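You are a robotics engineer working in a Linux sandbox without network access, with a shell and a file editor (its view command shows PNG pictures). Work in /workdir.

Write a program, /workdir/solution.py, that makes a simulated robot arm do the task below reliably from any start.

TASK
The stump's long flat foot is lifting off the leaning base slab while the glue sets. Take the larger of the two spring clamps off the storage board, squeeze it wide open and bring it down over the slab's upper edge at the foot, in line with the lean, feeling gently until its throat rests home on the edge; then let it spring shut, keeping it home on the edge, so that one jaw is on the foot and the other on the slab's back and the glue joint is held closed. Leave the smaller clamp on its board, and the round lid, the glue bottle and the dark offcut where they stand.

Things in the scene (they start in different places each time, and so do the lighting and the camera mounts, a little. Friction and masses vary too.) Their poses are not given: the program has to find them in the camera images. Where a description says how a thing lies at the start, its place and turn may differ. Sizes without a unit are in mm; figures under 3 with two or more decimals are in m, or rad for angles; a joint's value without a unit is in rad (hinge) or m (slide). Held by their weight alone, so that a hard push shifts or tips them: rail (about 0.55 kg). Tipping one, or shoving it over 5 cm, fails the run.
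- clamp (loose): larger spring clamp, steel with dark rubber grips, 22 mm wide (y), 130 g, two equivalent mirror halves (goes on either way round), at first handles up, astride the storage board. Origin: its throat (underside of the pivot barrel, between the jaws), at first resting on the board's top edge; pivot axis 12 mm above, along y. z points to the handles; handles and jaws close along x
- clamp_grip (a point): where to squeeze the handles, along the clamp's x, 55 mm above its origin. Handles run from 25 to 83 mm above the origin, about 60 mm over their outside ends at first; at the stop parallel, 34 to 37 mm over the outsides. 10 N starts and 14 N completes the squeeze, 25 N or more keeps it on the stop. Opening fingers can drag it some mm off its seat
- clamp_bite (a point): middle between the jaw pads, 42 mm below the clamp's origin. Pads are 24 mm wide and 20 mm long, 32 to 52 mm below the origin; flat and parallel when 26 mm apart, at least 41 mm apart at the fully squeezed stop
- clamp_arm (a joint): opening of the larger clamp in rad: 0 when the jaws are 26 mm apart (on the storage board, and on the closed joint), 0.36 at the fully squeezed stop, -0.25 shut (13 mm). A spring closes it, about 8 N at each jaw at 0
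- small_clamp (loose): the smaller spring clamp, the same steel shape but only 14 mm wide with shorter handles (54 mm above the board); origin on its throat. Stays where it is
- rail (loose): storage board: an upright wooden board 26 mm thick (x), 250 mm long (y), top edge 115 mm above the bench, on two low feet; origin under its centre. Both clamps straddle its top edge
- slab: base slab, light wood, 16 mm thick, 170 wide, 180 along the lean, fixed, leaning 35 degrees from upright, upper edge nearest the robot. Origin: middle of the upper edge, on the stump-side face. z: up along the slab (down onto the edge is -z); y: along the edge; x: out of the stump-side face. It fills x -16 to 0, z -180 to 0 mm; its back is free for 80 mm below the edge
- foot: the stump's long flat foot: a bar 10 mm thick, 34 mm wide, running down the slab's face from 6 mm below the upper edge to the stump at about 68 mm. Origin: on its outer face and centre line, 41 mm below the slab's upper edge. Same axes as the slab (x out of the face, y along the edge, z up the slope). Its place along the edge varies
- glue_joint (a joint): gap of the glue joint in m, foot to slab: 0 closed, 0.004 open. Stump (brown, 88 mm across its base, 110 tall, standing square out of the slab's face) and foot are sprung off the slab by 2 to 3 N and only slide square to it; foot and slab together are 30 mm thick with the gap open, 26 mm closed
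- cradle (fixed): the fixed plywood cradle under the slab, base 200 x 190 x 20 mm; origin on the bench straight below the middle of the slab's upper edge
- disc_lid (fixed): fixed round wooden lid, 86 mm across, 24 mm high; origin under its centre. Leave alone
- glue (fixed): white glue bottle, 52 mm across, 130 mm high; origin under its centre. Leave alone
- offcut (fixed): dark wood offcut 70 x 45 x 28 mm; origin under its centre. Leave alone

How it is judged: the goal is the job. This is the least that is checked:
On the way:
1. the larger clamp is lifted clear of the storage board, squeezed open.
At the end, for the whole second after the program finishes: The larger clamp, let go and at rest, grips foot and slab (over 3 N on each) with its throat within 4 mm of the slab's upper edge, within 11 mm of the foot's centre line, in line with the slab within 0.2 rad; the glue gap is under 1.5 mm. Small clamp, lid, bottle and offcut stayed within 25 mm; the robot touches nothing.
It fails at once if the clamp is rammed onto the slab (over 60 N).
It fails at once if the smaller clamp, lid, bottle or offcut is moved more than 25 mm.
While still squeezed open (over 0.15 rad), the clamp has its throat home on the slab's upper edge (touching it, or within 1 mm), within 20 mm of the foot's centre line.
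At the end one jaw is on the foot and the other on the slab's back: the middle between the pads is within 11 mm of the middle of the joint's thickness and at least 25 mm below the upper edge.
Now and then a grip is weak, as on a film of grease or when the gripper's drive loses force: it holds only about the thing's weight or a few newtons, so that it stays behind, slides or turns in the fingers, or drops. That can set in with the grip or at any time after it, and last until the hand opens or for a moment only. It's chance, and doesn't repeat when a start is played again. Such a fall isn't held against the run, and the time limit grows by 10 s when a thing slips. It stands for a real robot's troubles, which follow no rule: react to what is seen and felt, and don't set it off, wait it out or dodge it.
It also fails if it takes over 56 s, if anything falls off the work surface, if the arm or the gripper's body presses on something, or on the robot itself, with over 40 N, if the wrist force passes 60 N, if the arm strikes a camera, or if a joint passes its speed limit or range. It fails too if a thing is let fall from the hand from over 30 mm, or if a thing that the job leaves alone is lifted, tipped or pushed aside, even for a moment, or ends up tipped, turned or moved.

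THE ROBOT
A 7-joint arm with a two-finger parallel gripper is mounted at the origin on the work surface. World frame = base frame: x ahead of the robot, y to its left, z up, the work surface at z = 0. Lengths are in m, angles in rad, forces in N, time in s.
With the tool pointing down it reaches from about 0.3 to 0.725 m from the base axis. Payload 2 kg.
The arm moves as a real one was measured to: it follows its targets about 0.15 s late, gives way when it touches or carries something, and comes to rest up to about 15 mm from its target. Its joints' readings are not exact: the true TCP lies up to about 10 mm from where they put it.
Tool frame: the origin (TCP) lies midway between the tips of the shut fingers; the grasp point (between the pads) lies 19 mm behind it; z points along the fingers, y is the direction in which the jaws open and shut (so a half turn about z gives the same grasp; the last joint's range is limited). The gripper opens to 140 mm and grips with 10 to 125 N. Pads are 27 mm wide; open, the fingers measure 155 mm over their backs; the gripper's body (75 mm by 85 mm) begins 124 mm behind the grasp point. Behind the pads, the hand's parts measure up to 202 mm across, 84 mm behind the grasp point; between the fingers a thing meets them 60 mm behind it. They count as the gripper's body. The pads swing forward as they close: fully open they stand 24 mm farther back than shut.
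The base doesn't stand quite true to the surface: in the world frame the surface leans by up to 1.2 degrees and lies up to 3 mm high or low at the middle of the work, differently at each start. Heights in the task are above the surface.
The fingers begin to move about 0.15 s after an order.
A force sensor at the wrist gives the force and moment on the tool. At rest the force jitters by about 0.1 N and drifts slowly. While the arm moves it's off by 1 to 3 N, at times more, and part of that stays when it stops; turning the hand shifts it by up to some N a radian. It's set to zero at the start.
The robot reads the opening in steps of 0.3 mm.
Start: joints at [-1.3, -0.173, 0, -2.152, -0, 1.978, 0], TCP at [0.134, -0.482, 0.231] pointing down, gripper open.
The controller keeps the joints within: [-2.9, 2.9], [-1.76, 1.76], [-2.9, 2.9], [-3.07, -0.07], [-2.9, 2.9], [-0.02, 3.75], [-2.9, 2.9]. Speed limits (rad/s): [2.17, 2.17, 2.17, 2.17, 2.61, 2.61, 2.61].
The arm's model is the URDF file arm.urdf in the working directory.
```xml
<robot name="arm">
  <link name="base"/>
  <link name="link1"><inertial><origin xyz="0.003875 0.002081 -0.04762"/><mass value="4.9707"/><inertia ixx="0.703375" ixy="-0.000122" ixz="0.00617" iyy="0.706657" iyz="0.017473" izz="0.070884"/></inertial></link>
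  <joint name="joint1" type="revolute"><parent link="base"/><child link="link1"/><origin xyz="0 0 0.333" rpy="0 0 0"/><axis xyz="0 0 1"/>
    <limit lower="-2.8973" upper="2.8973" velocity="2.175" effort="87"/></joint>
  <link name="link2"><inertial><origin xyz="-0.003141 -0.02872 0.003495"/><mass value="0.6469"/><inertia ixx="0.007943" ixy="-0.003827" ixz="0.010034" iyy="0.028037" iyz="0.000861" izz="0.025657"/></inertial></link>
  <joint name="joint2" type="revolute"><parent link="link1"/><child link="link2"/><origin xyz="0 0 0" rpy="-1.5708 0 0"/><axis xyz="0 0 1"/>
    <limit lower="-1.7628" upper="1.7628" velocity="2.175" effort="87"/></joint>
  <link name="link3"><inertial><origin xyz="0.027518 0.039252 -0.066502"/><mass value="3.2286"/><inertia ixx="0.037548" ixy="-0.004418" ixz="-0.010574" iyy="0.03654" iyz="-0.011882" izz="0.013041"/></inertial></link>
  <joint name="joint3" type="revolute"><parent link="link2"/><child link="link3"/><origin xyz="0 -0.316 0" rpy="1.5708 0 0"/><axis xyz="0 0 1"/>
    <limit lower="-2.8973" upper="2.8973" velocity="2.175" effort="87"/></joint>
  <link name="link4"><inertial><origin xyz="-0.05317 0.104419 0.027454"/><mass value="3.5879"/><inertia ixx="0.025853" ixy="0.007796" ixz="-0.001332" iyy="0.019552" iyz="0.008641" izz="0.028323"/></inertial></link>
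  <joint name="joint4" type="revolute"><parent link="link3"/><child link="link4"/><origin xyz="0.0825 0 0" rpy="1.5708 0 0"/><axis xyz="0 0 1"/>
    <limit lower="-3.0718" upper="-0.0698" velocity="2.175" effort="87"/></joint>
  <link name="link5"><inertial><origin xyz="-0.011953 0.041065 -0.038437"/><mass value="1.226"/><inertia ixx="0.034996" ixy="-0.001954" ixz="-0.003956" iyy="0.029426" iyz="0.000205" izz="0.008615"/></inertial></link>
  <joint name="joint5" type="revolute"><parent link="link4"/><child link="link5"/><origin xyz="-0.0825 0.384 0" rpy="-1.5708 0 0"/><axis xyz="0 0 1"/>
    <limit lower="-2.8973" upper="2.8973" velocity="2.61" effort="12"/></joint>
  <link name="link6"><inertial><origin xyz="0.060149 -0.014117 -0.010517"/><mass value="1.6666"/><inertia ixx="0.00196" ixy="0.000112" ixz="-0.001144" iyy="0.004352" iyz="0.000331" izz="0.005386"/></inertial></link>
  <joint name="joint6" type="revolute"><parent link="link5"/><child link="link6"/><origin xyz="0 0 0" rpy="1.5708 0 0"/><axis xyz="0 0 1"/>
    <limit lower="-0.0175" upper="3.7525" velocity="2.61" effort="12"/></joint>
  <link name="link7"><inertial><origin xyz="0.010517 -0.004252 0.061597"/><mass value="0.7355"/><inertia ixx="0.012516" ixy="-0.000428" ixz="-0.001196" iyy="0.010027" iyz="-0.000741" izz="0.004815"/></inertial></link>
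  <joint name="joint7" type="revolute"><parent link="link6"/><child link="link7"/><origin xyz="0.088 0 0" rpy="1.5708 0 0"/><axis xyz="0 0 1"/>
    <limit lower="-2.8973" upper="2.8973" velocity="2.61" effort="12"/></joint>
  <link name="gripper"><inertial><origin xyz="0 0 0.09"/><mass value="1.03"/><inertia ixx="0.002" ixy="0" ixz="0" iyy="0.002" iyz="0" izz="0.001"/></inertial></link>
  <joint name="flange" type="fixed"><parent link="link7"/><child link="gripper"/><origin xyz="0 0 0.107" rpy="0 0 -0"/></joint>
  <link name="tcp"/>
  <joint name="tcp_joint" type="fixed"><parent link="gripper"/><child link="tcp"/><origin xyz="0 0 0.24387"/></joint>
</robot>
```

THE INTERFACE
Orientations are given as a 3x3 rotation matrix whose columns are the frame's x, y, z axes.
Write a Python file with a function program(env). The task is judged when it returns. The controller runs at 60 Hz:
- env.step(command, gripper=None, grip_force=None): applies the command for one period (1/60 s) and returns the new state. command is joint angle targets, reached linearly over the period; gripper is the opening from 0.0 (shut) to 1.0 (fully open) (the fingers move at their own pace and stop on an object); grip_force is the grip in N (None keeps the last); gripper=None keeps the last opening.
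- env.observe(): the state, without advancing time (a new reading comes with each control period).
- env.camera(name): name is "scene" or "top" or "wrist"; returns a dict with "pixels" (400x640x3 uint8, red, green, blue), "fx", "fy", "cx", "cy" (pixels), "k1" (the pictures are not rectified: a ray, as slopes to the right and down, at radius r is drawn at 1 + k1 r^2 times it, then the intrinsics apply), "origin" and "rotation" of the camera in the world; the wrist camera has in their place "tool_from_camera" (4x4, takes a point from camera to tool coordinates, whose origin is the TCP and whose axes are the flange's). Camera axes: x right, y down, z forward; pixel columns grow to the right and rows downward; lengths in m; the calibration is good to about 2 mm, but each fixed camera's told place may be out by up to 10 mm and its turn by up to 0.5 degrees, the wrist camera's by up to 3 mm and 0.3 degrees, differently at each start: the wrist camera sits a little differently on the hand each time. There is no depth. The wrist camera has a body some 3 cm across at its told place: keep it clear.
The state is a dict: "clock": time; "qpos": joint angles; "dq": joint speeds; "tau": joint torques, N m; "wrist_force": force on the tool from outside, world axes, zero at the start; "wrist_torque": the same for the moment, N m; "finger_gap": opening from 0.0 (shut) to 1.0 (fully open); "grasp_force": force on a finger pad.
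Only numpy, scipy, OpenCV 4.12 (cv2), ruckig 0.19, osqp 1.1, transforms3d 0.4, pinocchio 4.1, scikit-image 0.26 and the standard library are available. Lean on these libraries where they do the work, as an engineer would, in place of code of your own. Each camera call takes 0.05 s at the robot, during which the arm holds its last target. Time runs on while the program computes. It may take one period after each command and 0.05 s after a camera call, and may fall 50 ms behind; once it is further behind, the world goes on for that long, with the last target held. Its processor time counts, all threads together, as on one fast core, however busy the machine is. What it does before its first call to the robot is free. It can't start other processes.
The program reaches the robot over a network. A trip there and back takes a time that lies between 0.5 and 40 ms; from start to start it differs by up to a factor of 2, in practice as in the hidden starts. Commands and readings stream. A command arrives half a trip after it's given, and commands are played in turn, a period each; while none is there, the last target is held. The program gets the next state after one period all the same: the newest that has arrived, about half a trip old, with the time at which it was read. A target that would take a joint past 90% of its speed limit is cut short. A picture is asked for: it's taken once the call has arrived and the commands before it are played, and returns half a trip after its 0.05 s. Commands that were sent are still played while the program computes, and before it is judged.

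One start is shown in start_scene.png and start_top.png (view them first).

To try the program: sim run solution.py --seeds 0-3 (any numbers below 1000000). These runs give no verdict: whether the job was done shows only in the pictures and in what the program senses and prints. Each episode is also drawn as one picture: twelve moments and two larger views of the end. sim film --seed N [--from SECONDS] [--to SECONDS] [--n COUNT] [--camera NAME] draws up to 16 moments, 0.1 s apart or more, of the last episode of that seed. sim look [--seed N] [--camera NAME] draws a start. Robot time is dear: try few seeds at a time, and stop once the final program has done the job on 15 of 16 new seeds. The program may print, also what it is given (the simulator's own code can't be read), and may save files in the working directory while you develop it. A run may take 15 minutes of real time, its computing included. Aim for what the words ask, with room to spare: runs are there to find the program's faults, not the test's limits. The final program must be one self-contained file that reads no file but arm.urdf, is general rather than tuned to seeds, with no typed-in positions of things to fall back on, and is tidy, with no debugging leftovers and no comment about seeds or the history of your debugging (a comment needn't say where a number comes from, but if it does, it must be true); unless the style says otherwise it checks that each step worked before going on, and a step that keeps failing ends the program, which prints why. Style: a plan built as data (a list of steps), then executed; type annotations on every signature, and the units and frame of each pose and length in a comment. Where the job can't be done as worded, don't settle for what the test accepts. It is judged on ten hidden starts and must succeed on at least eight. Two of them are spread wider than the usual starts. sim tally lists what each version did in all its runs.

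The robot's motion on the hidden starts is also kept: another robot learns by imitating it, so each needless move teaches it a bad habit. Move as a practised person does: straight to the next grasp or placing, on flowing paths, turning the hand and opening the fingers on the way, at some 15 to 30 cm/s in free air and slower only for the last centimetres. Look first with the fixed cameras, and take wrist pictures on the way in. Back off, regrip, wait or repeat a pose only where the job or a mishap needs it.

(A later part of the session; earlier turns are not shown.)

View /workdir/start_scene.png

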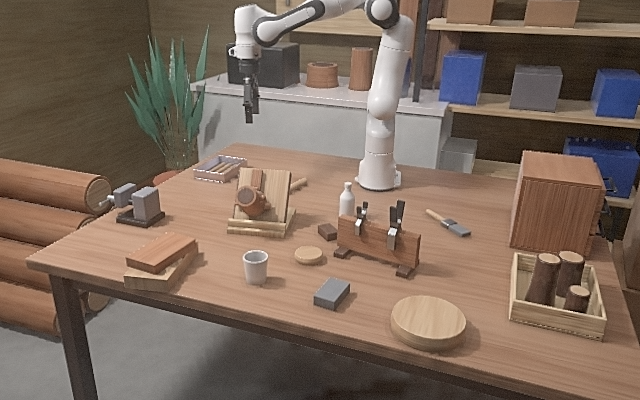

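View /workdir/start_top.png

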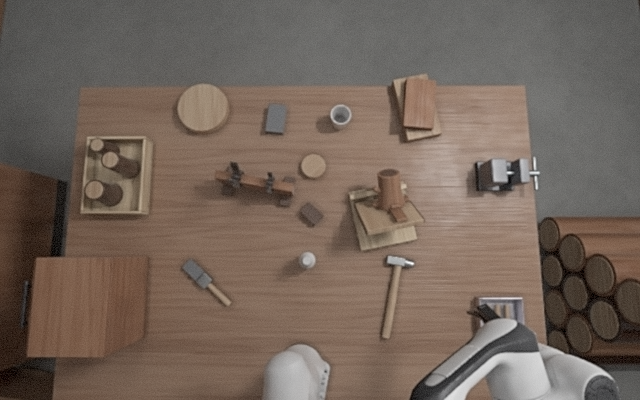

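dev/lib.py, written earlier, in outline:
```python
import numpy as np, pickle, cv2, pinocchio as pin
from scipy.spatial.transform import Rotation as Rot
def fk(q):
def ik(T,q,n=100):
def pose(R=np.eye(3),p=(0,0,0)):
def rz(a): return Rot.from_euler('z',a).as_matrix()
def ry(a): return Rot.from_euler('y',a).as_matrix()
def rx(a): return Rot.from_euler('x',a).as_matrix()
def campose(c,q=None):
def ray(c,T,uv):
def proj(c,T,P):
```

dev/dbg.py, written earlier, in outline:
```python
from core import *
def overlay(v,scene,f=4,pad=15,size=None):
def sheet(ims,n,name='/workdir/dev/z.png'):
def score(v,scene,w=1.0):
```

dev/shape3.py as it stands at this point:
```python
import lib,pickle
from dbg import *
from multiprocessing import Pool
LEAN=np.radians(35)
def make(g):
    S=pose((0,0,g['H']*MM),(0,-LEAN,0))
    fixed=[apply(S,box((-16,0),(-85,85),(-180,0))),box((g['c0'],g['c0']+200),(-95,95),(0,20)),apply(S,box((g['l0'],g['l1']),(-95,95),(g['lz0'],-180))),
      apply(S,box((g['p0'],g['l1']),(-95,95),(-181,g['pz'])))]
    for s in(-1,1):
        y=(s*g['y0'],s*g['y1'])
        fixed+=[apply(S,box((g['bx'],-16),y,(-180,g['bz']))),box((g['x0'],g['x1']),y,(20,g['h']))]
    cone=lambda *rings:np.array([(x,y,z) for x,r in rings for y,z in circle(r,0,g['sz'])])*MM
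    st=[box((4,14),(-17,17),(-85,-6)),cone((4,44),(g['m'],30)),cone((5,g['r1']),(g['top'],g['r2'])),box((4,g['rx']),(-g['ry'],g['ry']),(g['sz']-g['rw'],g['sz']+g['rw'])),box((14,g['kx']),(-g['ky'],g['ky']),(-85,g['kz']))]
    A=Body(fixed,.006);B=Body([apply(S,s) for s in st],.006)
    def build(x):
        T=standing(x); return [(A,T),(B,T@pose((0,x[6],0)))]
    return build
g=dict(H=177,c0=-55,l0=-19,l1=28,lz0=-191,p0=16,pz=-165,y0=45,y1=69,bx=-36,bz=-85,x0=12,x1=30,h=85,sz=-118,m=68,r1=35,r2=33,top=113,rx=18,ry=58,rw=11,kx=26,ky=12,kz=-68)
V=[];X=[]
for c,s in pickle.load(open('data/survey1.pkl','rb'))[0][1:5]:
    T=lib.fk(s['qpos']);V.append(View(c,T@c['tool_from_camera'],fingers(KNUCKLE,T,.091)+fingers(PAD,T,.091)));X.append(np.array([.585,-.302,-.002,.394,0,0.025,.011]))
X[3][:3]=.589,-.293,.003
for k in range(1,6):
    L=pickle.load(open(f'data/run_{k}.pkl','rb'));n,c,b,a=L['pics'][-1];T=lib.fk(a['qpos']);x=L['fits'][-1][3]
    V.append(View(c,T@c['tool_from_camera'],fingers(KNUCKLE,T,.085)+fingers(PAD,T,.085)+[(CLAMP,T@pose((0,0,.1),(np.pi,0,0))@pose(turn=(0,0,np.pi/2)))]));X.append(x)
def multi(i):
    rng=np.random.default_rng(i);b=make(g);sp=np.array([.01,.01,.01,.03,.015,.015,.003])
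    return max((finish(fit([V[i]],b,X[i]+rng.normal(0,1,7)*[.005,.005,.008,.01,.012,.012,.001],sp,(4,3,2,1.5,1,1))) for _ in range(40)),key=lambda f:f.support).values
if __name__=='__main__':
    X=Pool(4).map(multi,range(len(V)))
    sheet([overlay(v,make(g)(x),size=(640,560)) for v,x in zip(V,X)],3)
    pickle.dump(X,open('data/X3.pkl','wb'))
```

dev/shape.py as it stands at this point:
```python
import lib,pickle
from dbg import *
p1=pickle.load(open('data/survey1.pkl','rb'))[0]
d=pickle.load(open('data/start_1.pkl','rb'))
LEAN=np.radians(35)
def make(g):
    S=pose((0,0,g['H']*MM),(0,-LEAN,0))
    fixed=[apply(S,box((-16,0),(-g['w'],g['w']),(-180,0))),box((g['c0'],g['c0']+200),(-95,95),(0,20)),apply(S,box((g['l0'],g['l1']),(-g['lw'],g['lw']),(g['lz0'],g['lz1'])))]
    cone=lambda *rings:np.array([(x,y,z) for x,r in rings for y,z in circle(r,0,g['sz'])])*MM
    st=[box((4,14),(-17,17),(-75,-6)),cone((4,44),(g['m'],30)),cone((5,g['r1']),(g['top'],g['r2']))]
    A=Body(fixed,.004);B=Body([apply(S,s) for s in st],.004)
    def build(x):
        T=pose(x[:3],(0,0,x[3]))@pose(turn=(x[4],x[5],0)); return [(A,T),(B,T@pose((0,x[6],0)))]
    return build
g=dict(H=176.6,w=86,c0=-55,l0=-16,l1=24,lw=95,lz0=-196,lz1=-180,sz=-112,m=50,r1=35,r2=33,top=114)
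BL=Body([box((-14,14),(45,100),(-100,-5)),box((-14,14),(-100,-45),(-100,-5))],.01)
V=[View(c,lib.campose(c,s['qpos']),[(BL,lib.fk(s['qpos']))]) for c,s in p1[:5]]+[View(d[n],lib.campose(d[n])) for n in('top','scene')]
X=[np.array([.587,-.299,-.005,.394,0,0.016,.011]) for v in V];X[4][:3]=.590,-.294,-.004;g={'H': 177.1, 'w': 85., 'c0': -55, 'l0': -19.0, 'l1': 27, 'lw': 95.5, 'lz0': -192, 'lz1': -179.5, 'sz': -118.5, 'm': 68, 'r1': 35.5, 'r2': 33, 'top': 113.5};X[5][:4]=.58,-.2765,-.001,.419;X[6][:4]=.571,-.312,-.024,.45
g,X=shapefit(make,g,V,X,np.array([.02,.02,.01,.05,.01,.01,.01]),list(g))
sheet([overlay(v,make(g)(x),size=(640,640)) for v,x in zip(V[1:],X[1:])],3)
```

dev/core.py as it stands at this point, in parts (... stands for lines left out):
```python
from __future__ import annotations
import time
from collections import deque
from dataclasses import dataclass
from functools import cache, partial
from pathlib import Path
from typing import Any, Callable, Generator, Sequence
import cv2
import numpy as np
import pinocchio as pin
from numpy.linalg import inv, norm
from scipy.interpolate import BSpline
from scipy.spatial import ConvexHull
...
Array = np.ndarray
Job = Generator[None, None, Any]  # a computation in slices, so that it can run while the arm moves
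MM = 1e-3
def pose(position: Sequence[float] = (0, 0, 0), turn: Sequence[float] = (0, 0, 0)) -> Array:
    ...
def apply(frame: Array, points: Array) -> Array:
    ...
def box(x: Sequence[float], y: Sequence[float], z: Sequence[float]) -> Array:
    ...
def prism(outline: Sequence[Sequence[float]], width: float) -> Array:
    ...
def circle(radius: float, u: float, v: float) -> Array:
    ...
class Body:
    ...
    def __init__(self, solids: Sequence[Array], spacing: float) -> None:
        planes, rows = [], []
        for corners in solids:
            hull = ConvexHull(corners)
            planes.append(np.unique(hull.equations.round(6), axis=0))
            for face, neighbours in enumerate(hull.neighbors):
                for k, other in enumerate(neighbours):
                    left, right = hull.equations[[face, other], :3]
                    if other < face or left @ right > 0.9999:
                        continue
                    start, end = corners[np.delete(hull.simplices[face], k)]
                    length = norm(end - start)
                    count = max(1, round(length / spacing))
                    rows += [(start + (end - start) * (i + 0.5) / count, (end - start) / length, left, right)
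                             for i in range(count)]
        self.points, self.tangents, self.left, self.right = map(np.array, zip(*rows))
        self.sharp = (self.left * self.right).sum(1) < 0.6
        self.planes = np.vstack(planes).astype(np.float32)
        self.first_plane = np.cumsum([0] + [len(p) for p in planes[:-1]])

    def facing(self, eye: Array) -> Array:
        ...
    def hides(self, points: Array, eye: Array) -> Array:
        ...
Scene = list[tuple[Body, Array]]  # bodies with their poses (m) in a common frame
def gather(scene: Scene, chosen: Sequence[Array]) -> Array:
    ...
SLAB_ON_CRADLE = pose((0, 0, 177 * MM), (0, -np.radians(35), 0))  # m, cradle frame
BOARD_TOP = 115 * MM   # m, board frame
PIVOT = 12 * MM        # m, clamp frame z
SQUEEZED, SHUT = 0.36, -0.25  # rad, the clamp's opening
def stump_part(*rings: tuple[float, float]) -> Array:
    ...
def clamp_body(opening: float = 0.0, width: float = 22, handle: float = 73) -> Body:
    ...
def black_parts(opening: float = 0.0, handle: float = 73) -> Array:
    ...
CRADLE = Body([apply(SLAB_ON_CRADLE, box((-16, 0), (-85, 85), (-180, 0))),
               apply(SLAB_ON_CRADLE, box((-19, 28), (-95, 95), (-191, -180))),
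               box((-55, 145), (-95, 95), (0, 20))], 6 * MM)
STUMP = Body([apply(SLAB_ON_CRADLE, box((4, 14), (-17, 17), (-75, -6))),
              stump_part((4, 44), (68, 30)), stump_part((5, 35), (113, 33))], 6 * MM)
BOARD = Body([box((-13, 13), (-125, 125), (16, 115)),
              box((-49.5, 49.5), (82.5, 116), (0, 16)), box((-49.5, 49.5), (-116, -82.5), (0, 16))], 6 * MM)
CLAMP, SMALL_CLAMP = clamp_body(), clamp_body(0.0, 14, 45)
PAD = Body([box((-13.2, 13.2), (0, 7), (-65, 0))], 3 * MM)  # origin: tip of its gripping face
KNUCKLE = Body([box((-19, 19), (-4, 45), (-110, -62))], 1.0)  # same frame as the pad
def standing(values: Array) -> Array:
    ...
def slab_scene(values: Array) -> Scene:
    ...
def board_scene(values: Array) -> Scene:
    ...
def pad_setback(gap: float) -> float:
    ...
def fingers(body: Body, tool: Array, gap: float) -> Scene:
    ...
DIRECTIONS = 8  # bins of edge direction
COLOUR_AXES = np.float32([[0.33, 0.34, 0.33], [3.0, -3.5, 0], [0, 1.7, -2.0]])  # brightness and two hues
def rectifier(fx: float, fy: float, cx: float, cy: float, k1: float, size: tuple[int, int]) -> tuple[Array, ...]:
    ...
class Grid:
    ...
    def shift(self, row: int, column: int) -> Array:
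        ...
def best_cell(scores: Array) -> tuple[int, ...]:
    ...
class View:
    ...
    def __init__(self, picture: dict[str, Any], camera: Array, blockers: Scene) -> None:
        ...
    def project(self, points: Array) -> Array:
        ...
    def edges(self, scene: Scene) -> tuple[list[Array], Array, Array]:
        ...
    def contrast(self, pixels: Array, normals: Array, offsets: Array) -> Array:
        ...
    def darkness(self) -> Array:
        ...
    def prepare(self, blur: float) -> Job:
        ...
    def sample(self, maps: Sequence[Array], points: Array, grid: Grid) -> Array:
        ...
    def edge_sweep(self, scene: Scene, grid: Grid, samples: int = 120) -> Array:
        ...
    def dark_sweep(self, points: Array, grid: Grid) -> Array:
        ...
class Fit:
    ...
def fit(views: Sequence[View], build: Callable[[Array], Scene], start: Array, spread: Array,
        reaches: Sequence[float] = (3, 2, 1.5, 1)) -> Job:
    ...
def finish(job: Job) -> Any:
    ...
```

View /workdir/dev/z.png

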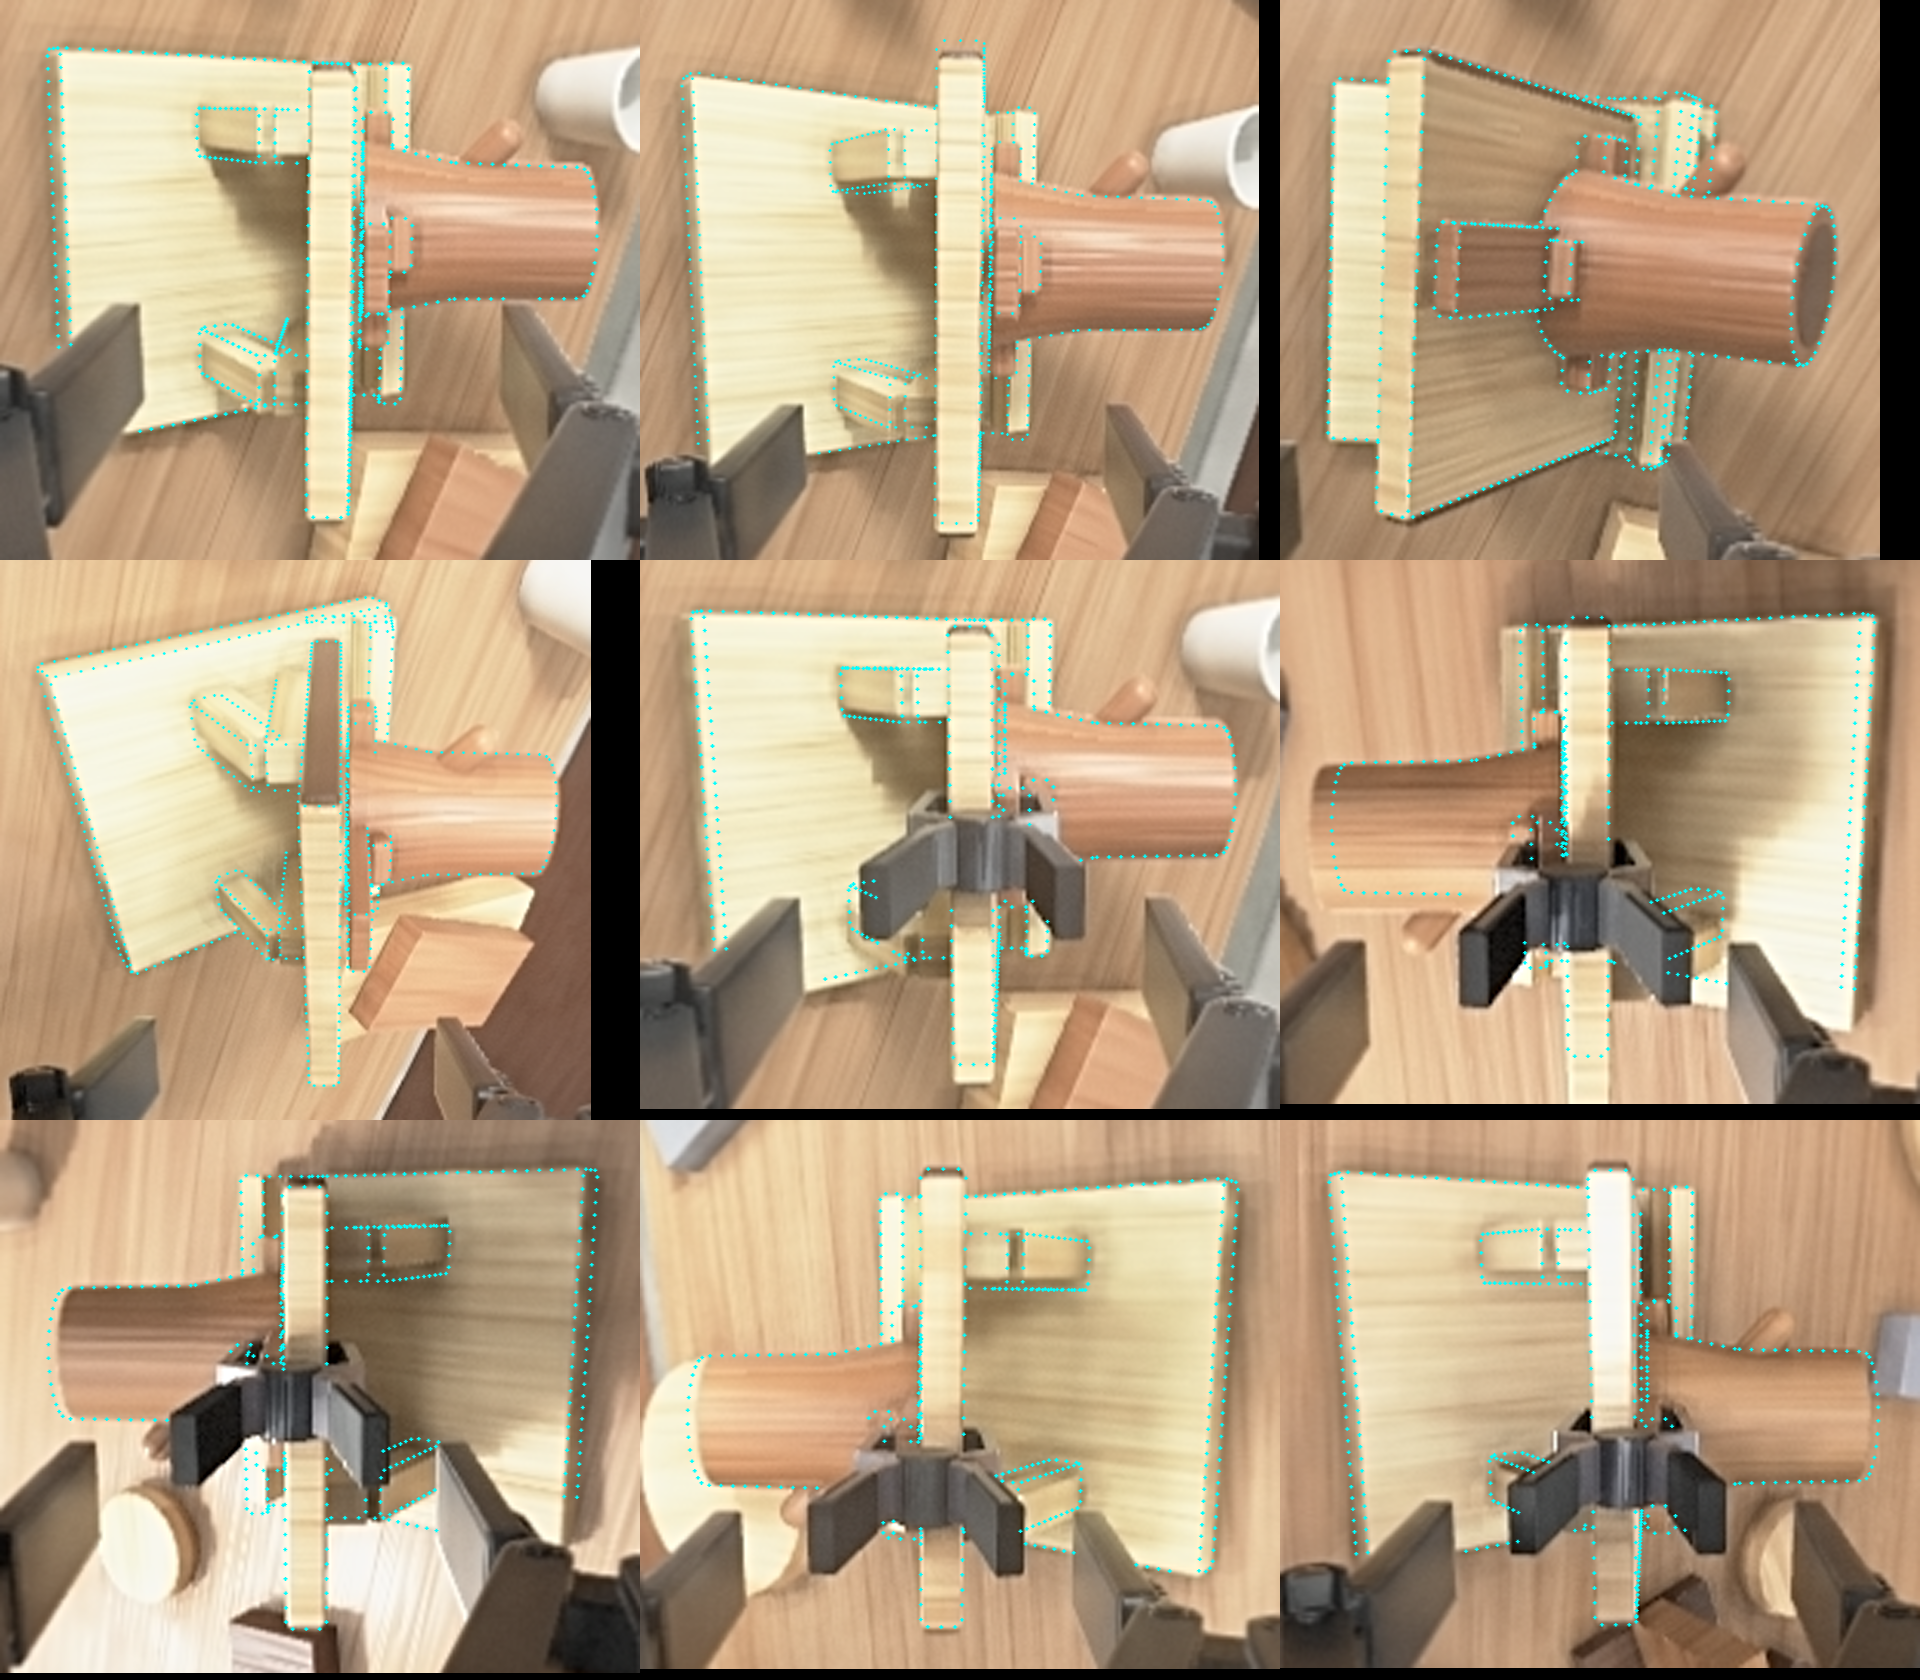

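```bash
cd /workdir/dev; export OMP_NUM_THREADS=1 OPENBLAS_NUM_THREADS=1; sed -i 's/count = max(1, round(length \/ spacing))/count = max(1, round(np.sqrt(length * 0.03) \/ spacing))  # short edges count for more/' core.py
python3 - <<'E'
s=open('shape3.py').read()
s=s.replace("V.append(View(c,T@c['tool_from_camera'],fingers(KNUCKLE,T,.085)","x=x.copy();x[:3]+=np.array([-.574,0,.819])*[0,.006,.019,0,0,0][k]\n    V.append(View(c,T@c['tool_from_camera'],fingers(KNUCKLE,T,.085)")
s=s.replace("y0=45,y1=69","y0=48,y1=70").replace("Body(fixed,.006)","Body(fixed,.004)").replace("s in st],.006)","s in st],.004)")
s=s.replace("    sheet(","    g,X=shapefit(make,g,V,X,np.array([.01,.01,.01,.03,.015,.015,.003]),list(g),rounds=4,steps=(-4,-2,-1,-.5,0,.5,1,2,4))\n    sheet(")
open('shape3.py','w').write(s)
E
time python3 shape3.py | tail -10
```

View /workdir/dev/z.png

```text
{'H': 177.5, 'c0': -55, 'l0': -20, 'l1': 30.5, 'lz0': -184, 'p0': 18.5, 'pz': -177, 'y0': 51, 'y1': 72.5, 'bx': -36.0, 'bz': -81, 'x0': 12.5, 'x1': 33, 'h': 85.0, 'sz': -117.5, 'm': 73.5, 'r1': 37, 'r2': 33, 'top': 113, 'rx': 18, 'ry': 58.5, 'rw': 1, 'kx': 26.0, 'ky': 11, 'kz': -71.5}
Fit(values=array([ 0.5814, -0.3031, -0.0037,  0.3971, -0.0019,  0.0371,  0.0116]), support=0.8388635403666534)
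Fit(values=array([ 0.5832, -0.3015, -0.0032,  0.3981, -0.0021,  0.0351,  0.0119]), support=0.8527410125917473)
Fit(values=array([ 0.5877, -0.3059,  0.0017,  0.3898, -0.0162,  0.0279,  0.0108]), support=0.7834494015783868)
Fit(values=array([ 0.5931, -0.2954,  0.005 ,  0.4089, -0.0122,  0.0057,  0.0116]), support=0.753157430279884)
Fit(values=array([ 0.5818, -0.3026, -0.006 ,  0.4019, -0.0001,  0.0448,  0.0113]), support=0.6646823157928012)
Fit(values=array([ 0.4391,  0.2245,  0.0071, -0.1104,  0.031 ,  0.0201,  0.0038]), support=0.6867078963672957)
Fit(values=array([ 0.4769, -0.1983, -0.0037,  0.1777, -0.005 , -0.0135, -0.0048]), support=0.7358189713988074)
Fit(values=array([ 0.5778,  0.2879,  0.0017, -0.1022,  0.0048,  0.0036,  0.0206]), support=0.8077268675400233)
Fit(values=array([ 0.4562,  0.1349,  0.0119,  0.0535,  0.0134,  0.0017, -0.0225]), support=0.7325236953741462)
Traceback (most recent call last):
  File "/workdir/dev/shape3.py", line 32, in <module>
    g,X=shapefit(make,g,V,X,np.array([.01,.01,.01,.03,.015,.015,.003]),list(g),rounds=4,steps=(-4,-2,-1,-.5,0,.5,1,2,4))
        ~~~~~~~~^^^^^^^^^^^^^^^^^^^^^^^^^^^^^^^^^^^^^^^^^^^^^^^^^^^^^^^^^^^^^^^^^^^^^^^^^^^^^^^^^^^^^^^^^^^^^^^^^^^^^^^^
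  File "/workdir/dev/dbg.py", line 26, in shapefit
    b=make({**g,k:g[k]+s}); r=np.array([score(v,b(x),1.5 if it<2 else 1) for v,x in zip(V,X)]).sum(0); sc.append(r[0]/r[1])
  File "/workdir/dev/shape3.py", line 14, in make
    A=Body(fixed,.004);B=Body([apply(S,s) for s in st],.004)
  File "/workdir/dev/core.py", line 61, in __init__
    hull = ConvexHull(corners)
  File "scipy/spatial/_qhull.pyx", line 2492, in scipy.spatial._qhull.ConvexHull.__init__
  File "scipy/spatial/_qhull.pyx", line 356, in scipy.spatial._qhull._Qhull.__init__
scipy.spatial._qhull.QhullError: QH6154 Qhull precision error: Initial simplex is flat (facet 1 is coplanar with the interior point)

While executing:  | qhull i Qt
Options selected for Qhull 2020.2.r 2020/08/31:
  run-id 699002846  incidence  Qtriangulate  _pre-merge  _zero-centrum
  _max-width 0.19  Error-roundoff 1.8e-16  _one-merge 1.2e-15
  _near-inside 6.2e-15  Visible-distance 3.6e-16  U-max-coplanar 3.6e-16
  Width-outside 7.1e-16  _wide-facet 2.1e-15  _maxoutside 1.4e-15

precision problems (corrected unless 'Q0' or an error)
      2 degenerate hyperplanes recomputed with gaussian elimination
      2 nearly singular or axis-parallel hyperplanes
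      2 zero divisors during back substitute
      3 zero divisors during gaussian elimination

The input to qhull appears to be less than 3 dimensional, or a
computation has overflowed.

Qhull could not construct a clearly convex simplex from points:
- p1(v4): 0.086 -0.095 0.018
- p2(v3): 0.086 0.095 0.018
- p4(v2):  0.13 -0.095 0.048
- p0(v1): 0.086 -0.095 0.018

The center point is coplanar with a facet, or a vertex is coplanar
with a neighboring facet.  The maximum round off error for
computing distances is 1.8e-16.  The center point, facets and distances
to the center point are as follows:

center point    0.097  -0.0475  0.02568

facet p2 p4 p0 distance= -3.5e-18
facet p1 p4 p0 distance= -0.048
facet p1 p2 p0 distance= -0.011
facet p1 p2 p4 distance= 3.5e-18

These points either have a maximum or minimum x-coordinate, or
they maximize the determinant for k coordinates.  Trial points
are first selected from points that maximize a coordinate.

The min and max coordinates for each dimension are:
  0:   0.08645    0.1286  difference= 0.04219
  1:    -0.095     0.095  difference= 0.19
  2:   0.01829   0.04783  difference= 0.02954

If the input should be full dimensional, you have several options that
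may determine an initial simplex:
  - use 'QJ'  to joggle the input and make it full dimensional
  - use 'QbB' to scale the points to the unit cube
  - use 'QR0' to randomly rotate the input for different maximum points
  - use 'Qs'  to search all points for the initial simplex
  - use 'En'  to specify a maximum roundoff error less than 1.8e-16.
  - trace execution with 'T3' to see the determinant for each point.

If the input is lower dimensional:
  - use 'QJ' to joggle the input and make it full dimensional
  - use 'Qbk:0Bk:0' to delete coordinate k from the input.  You should
    pick the coordinate with the least range.  The hull will have the
    correct topology.
  - determine the flat containing the points, rotate the points
    into a coordinate plane, and delete the other coordinates.
  - add one or more points to make the input full dimensional.


real	0m28.268s
user	0m32.592s
sys	0m0.166s
```

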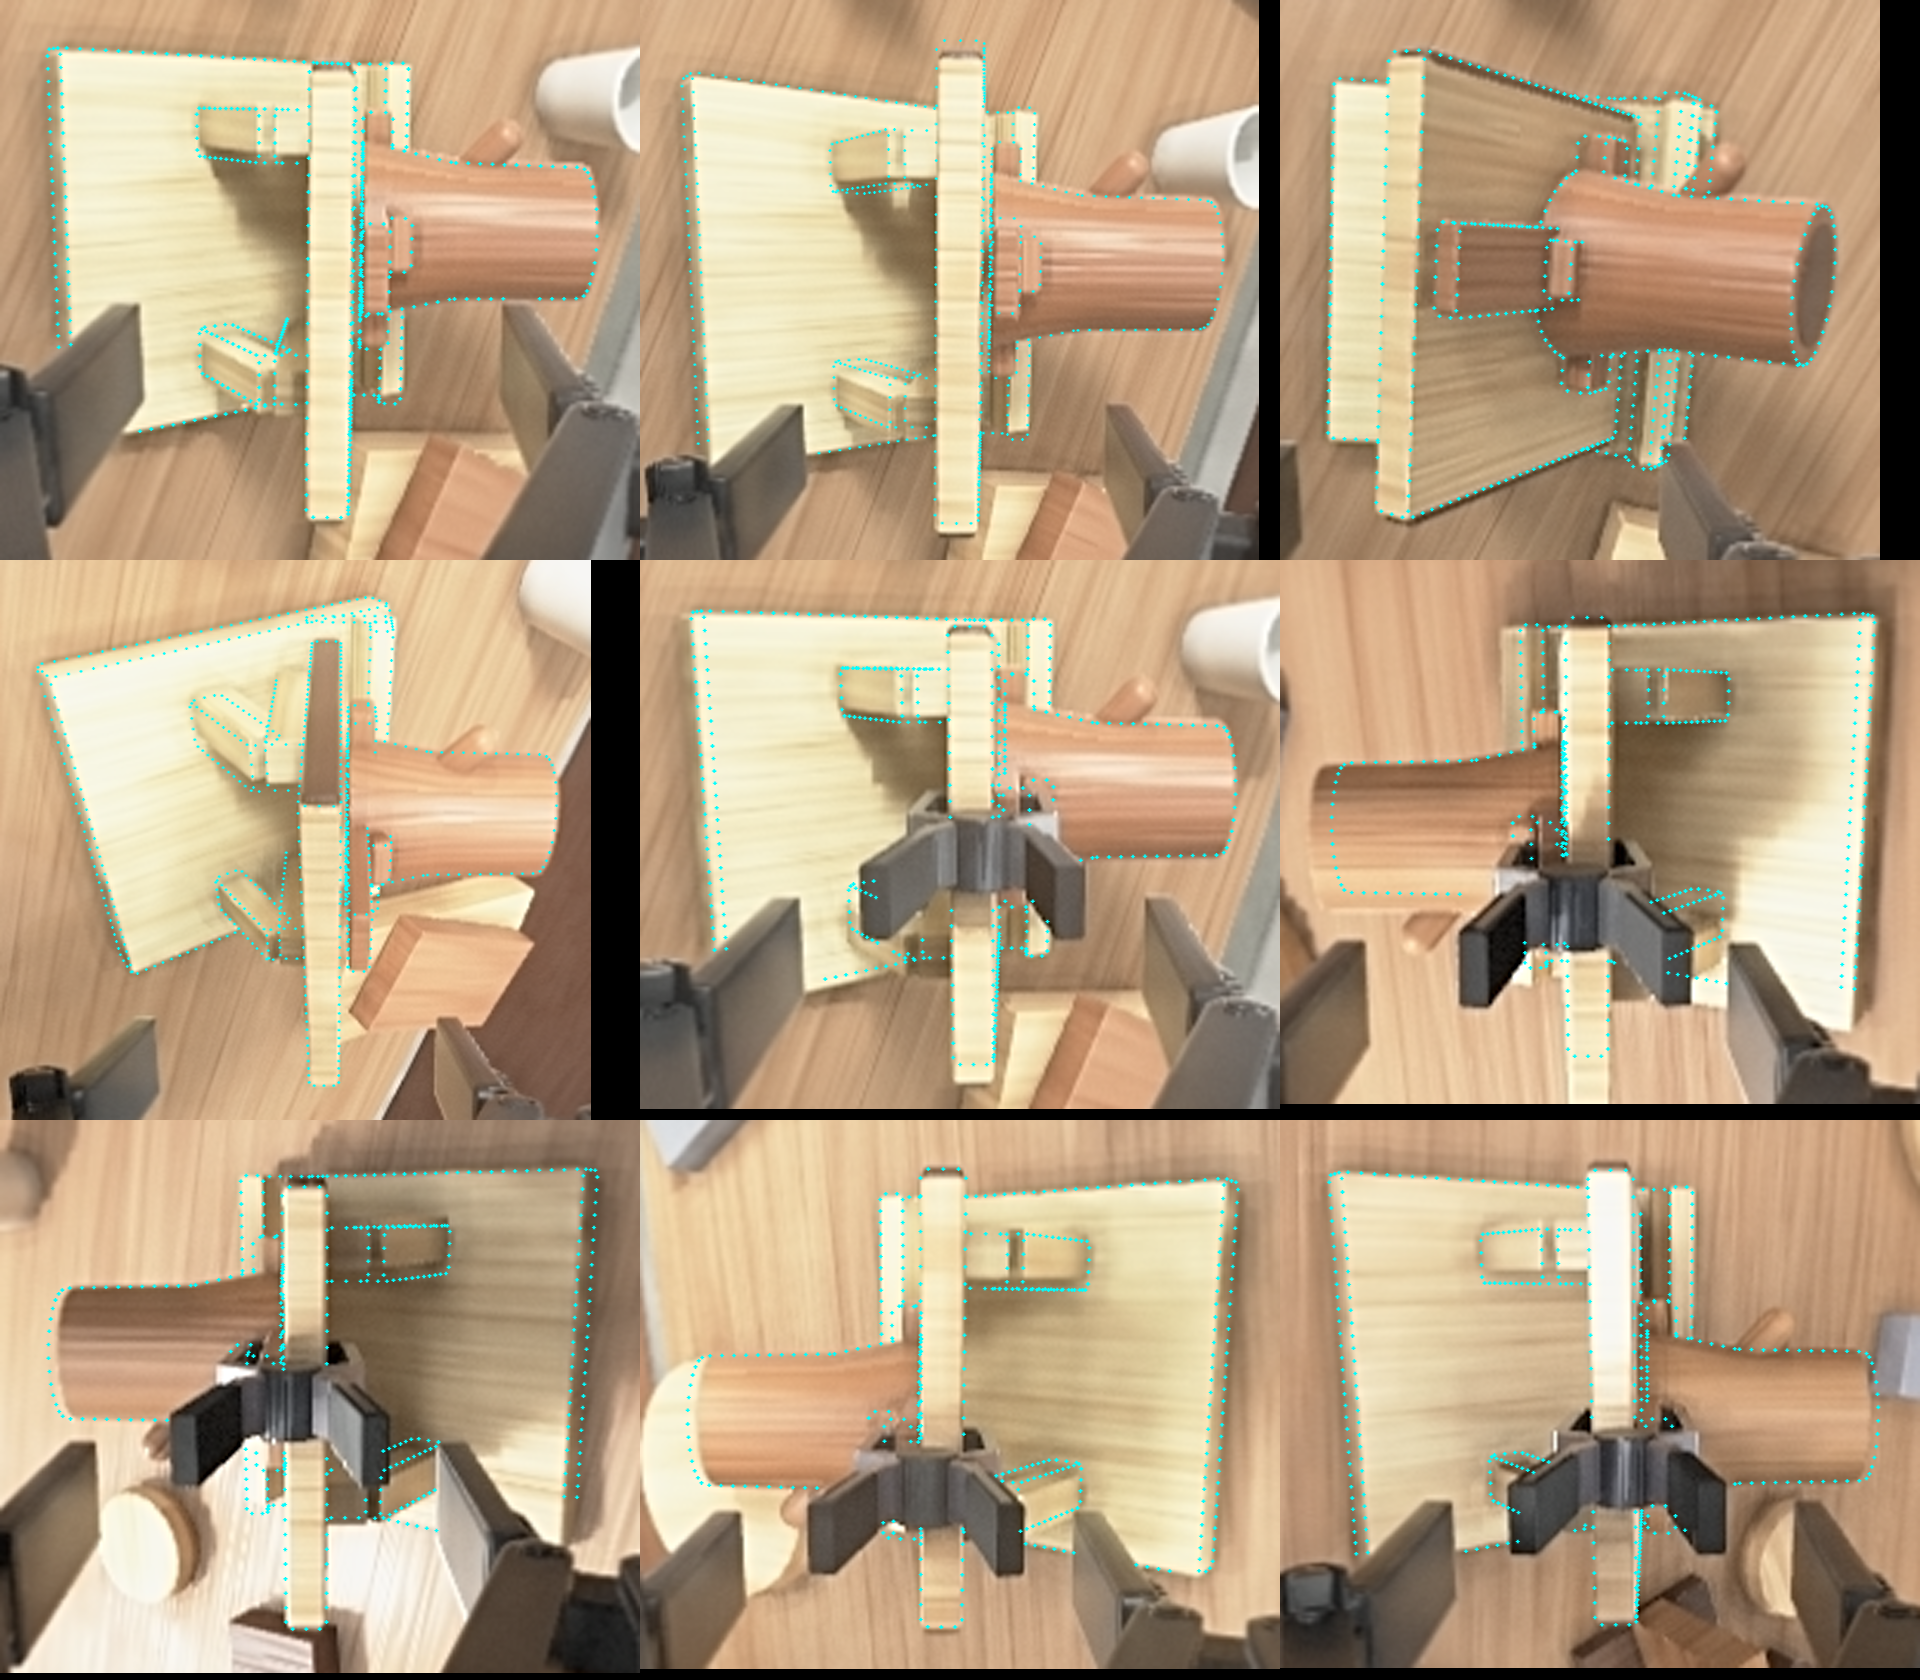

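```bash
cd /workdir/dev; export OMP_NUM_THREADS=1 OPENBLAS_NUM_THREADS=1; cat > shape4.py <<'E'
import lib,pickle
from dbg import *
G=np.array([[0,-1,0,0],[-1,0,0,0],[0,0,-1,.036],[0,0,0,1]])
def clamp(g,op,top=None,w=22):
    tp=pose((0,0,PIVOT));sw=tp@pose(turn=(0,-op/2,0))@inv(tp)
    half=[apply(tp@pose(turn=(0,.18,0)),box((g['hi'],g['ho']),(-g['hw']/2,g['hw']/2),(g['h0'],g['ht']))),
      prism([(5,15),(9,12),(g['nx'],g['nz']),(g['nx']-5,g['nz']+2)],w),
      prism([(8,g['sz']),(8,g['sz']-6),(g['kx'],g['kz']),(g['kx']-5,g['kz']-3)],w),
      prism([(g['kx'],g['kz']),(g['kx']-5,g['kz']-3),(g['jx'],-52),(g['jx']-5,-52)],w),
      prism([(13,-32),(13,-52),(g['px'],-52),(g['px'],-32)],24)]
    half=[apply(sw,h) for h in half]
    return Body([prism(circle(g['r'],0,12),g['bw'])]+half+[h*(-1,1,1) for h in half],.003)
g=dict(hi=10,ho=17.5,hw=22,h0=16,ht=73,nx=19.5,nz=28,sz=15,kx=26,kz=-2,jx=22,px=18,r=12,bw=24,op=36)
V=[];X=[]
for k in range(1,6):
    L=pickle.load(open(f'data/run_{k}.pkl','rb'))
    for i in(5,6):
        c=L['pics'][i][1];V.append(View(c,c['tool_from_camera'],fingers(KNUCKLE,np.eye(4),.032)+fingers(PAD,np.eye(4),.032)));X.append(np.array([0,0,0.003,0,0,0,1]))
    c=L['pics'][-1][1];V.append(View(c,c['tool_from_camera'],[]));X.append(np.array([0,0,.063,0,0,0,0]))
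p2=pickle.load(open('data/survey2.pkl','rb'))[0]
for (c,s),x in zip([p2[1],p2[3],p2[4],p2[5]],([0.581,0.2976,0.0066,-0.262,-0.0234,-0.0066,-0.0698,0],[0.5806,0.2937,-0.0033,-0.2715,-0.0361,0.0012,-0.0712,0],[0.5721,0.2943,-0.0021,-0.2574,-0.0227,0.0164,-0.0708,0],[0.5631,0.2975,-0.0072,-0.2426,-0.0233,0.0344,-0.0724,0])):
    sc=board_scene(np.array(x));A=inv(sc[1][1]@G);V.append(View(c,A@lib.campose(c,s['qpos']),[(BOARD,A@sc[0][1])]));X.append(np.zeros(7))
def make(g):
    B=[clamp(g,0),clamp(g,g['op']/100)]
    return lambda x:[(B[int(round(x[6]))],pose(x[:3])@inv(G)@pose(turn=x[3:6]))]
sp=np.array([.004,.003,.004,.02,.01,.02,1e-6])
g,X=shapefit(make,g,V,X,sp,list(g),rounds=4,steps=(-1,-.5,0,.5,1))
sheet([overlay(v,make(g)(x),size=(480,480),pad=6) for v,x in list(zip(V,X))[1::2]+list(zip(V,X))[2:9:6]+list(zip(V,X))[-1:]],4)
E
time python3 shape4.py
```

View /workdir/dev/z.png

```text
{'hi': 10, 'ho': 17.5, 'hw': 21, 'h0': 16.5, 'ht': 73, 'nx': 19.0, 'nz': 27, 'sz': 14, 'kx': 27, 'kz': -1, 'jx': 23, 'px': 19, 'r': 12, 'bw': 24.5, 'op': 36.5}
{'hi': 10, 'ho': 17.5, 'hw': 21, 'h0': 16.5, 'ht': 73, 'nx': 19.0, 'nz': 27, 'sz': 13, 'kx': 27, 'kz': 0, 'jx': 24, 'px': 19, 'r': 12, 'bw': 24.5, 'op': 37.0}
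{'hi': 10, 'ho': 17.5, 'hw': 21, 'h0': 16.5, 'ht': 73, 'nx': 19.0, 'nz': 27, 'sz': 12.5, 'kx': 27, 'kz': 0, 'jx': 24, 'px': 19, 'r': 12, 'bw': 24.5, 'op': 37.0}
Fit(values=array([-0.0035,  0.0053, -0.0029, -0.0341,  0.0387,  0.0024,  1.    ]), support=0.7951053293435669)
Fit(values=array([-0.0035,  0.0052, -0.0024, -0.037 ,  0.0359,  0.0044,  1.    ]), support=0.7967695107779281)
Fit(values=array([-0.0047,  0.0047,  0.0564, -0.0068,  0.0116, -0.0079,  0.    ]), support=0.824348240420696)
Fit(values=array([ 0.0033, -0.0024, -0.002 , -0.0216, -0.0224, -0.0077,  1.    ]), support=0.8056800609614398)
Fit(values=array([ 0.0031, -0.0026, -0.0025, -0.0247, -0.0228, -0.0061,  1.    ]), support=0.7999472453432465)
Fit(values=array([ 0.002 , -0.0043,  0.0606,  0.0018,  0.0245,  0.0011,  0.    ]), support=0.8338111925420278)
Fit(values=array([-0.0018, -0.0033,  0.0002, -0.0013, -0.0415, -0.0015,  1.    ]), support=0.8221875936052033)
Fit(values=array([-0.0025, -0.0035, -0.0022, -0.0092, -0.0407,  0.0028,  1.    ]), support=0.8010315435001107)
Fit(values=array([-0.0035, -0.0026,  0.06  , -0.009 , -0.0151,  0.0117,  0.    ]), support=0.8280074027790729)
Fit(values=array([ 0.0009, -0.0011, -0.0016, -0.0361, -0.0106,  0.0056,  1.    ]), support=0.8276382768473878)
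Fit(values=array([ 0.0003, -0.0011, -0.0033, -0.0391, -0.0124,  0.0065,  1.    ]), support=0.7736265405458422)
Fit(values=array([ 0.    , -0.0017,  0.0572, -0.0179, -0.0129, -0.0029,  0.    ]), support=0.8058590927730657)
Fit(values=array([-0.0044,  0.0005,  0.0016,  0.0118,  0.0103, -0.006 ,  1.    ]), support=0.8115207345018361)
Fit(values=array([-0.0043,  0.0008,  0.0022,  0.0119,  0.013 , -0.0054,  1.    ]), support=0.8001139961034284)
Fit(values=array([ 0.0002,  0.0034,  0.0601, -0.018 ,  0.009 , -0.0074,  0.    ]), support=0.7882079500019717)
Fit(values=array([ 0.0003,  0.0001, -0.0003, -0.0077,  0.    ,  0.0028,  0.    ]), support=0.8341329956826834)
Fit(values=array([-0.0001, -0.0016, -0.0019, -0.0035, -0.0028,  0.0039,  0.    ]), support=0.8397882837092239)
Fit(values=array([ 0.0002, -0.    , -0.0021,  0.0146,  0.0009,  0.0067,  0.    ]), support=0.8588212256060267)
Fit(values=array([ 0.    ,  0.0001, -0.0005,  0.0101,  0.0016,  0.0112,  0.    ]), support=0.7731376191395378)
{'hi': 10, 'ho': 17.5, 'hw': 21, 'h0': 16.5, 'ht': 73, 'nx': 19.0, 'nz': 27, 'sz': 12.5, 'kx': 27, 'kz': 0, 'jx': 24, 'px': 19, 'r': 12, 'bw': 24.5, 'op': 37.0}

real	0m14.534s
user	0m14.395s
sys	0m0.104s
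```

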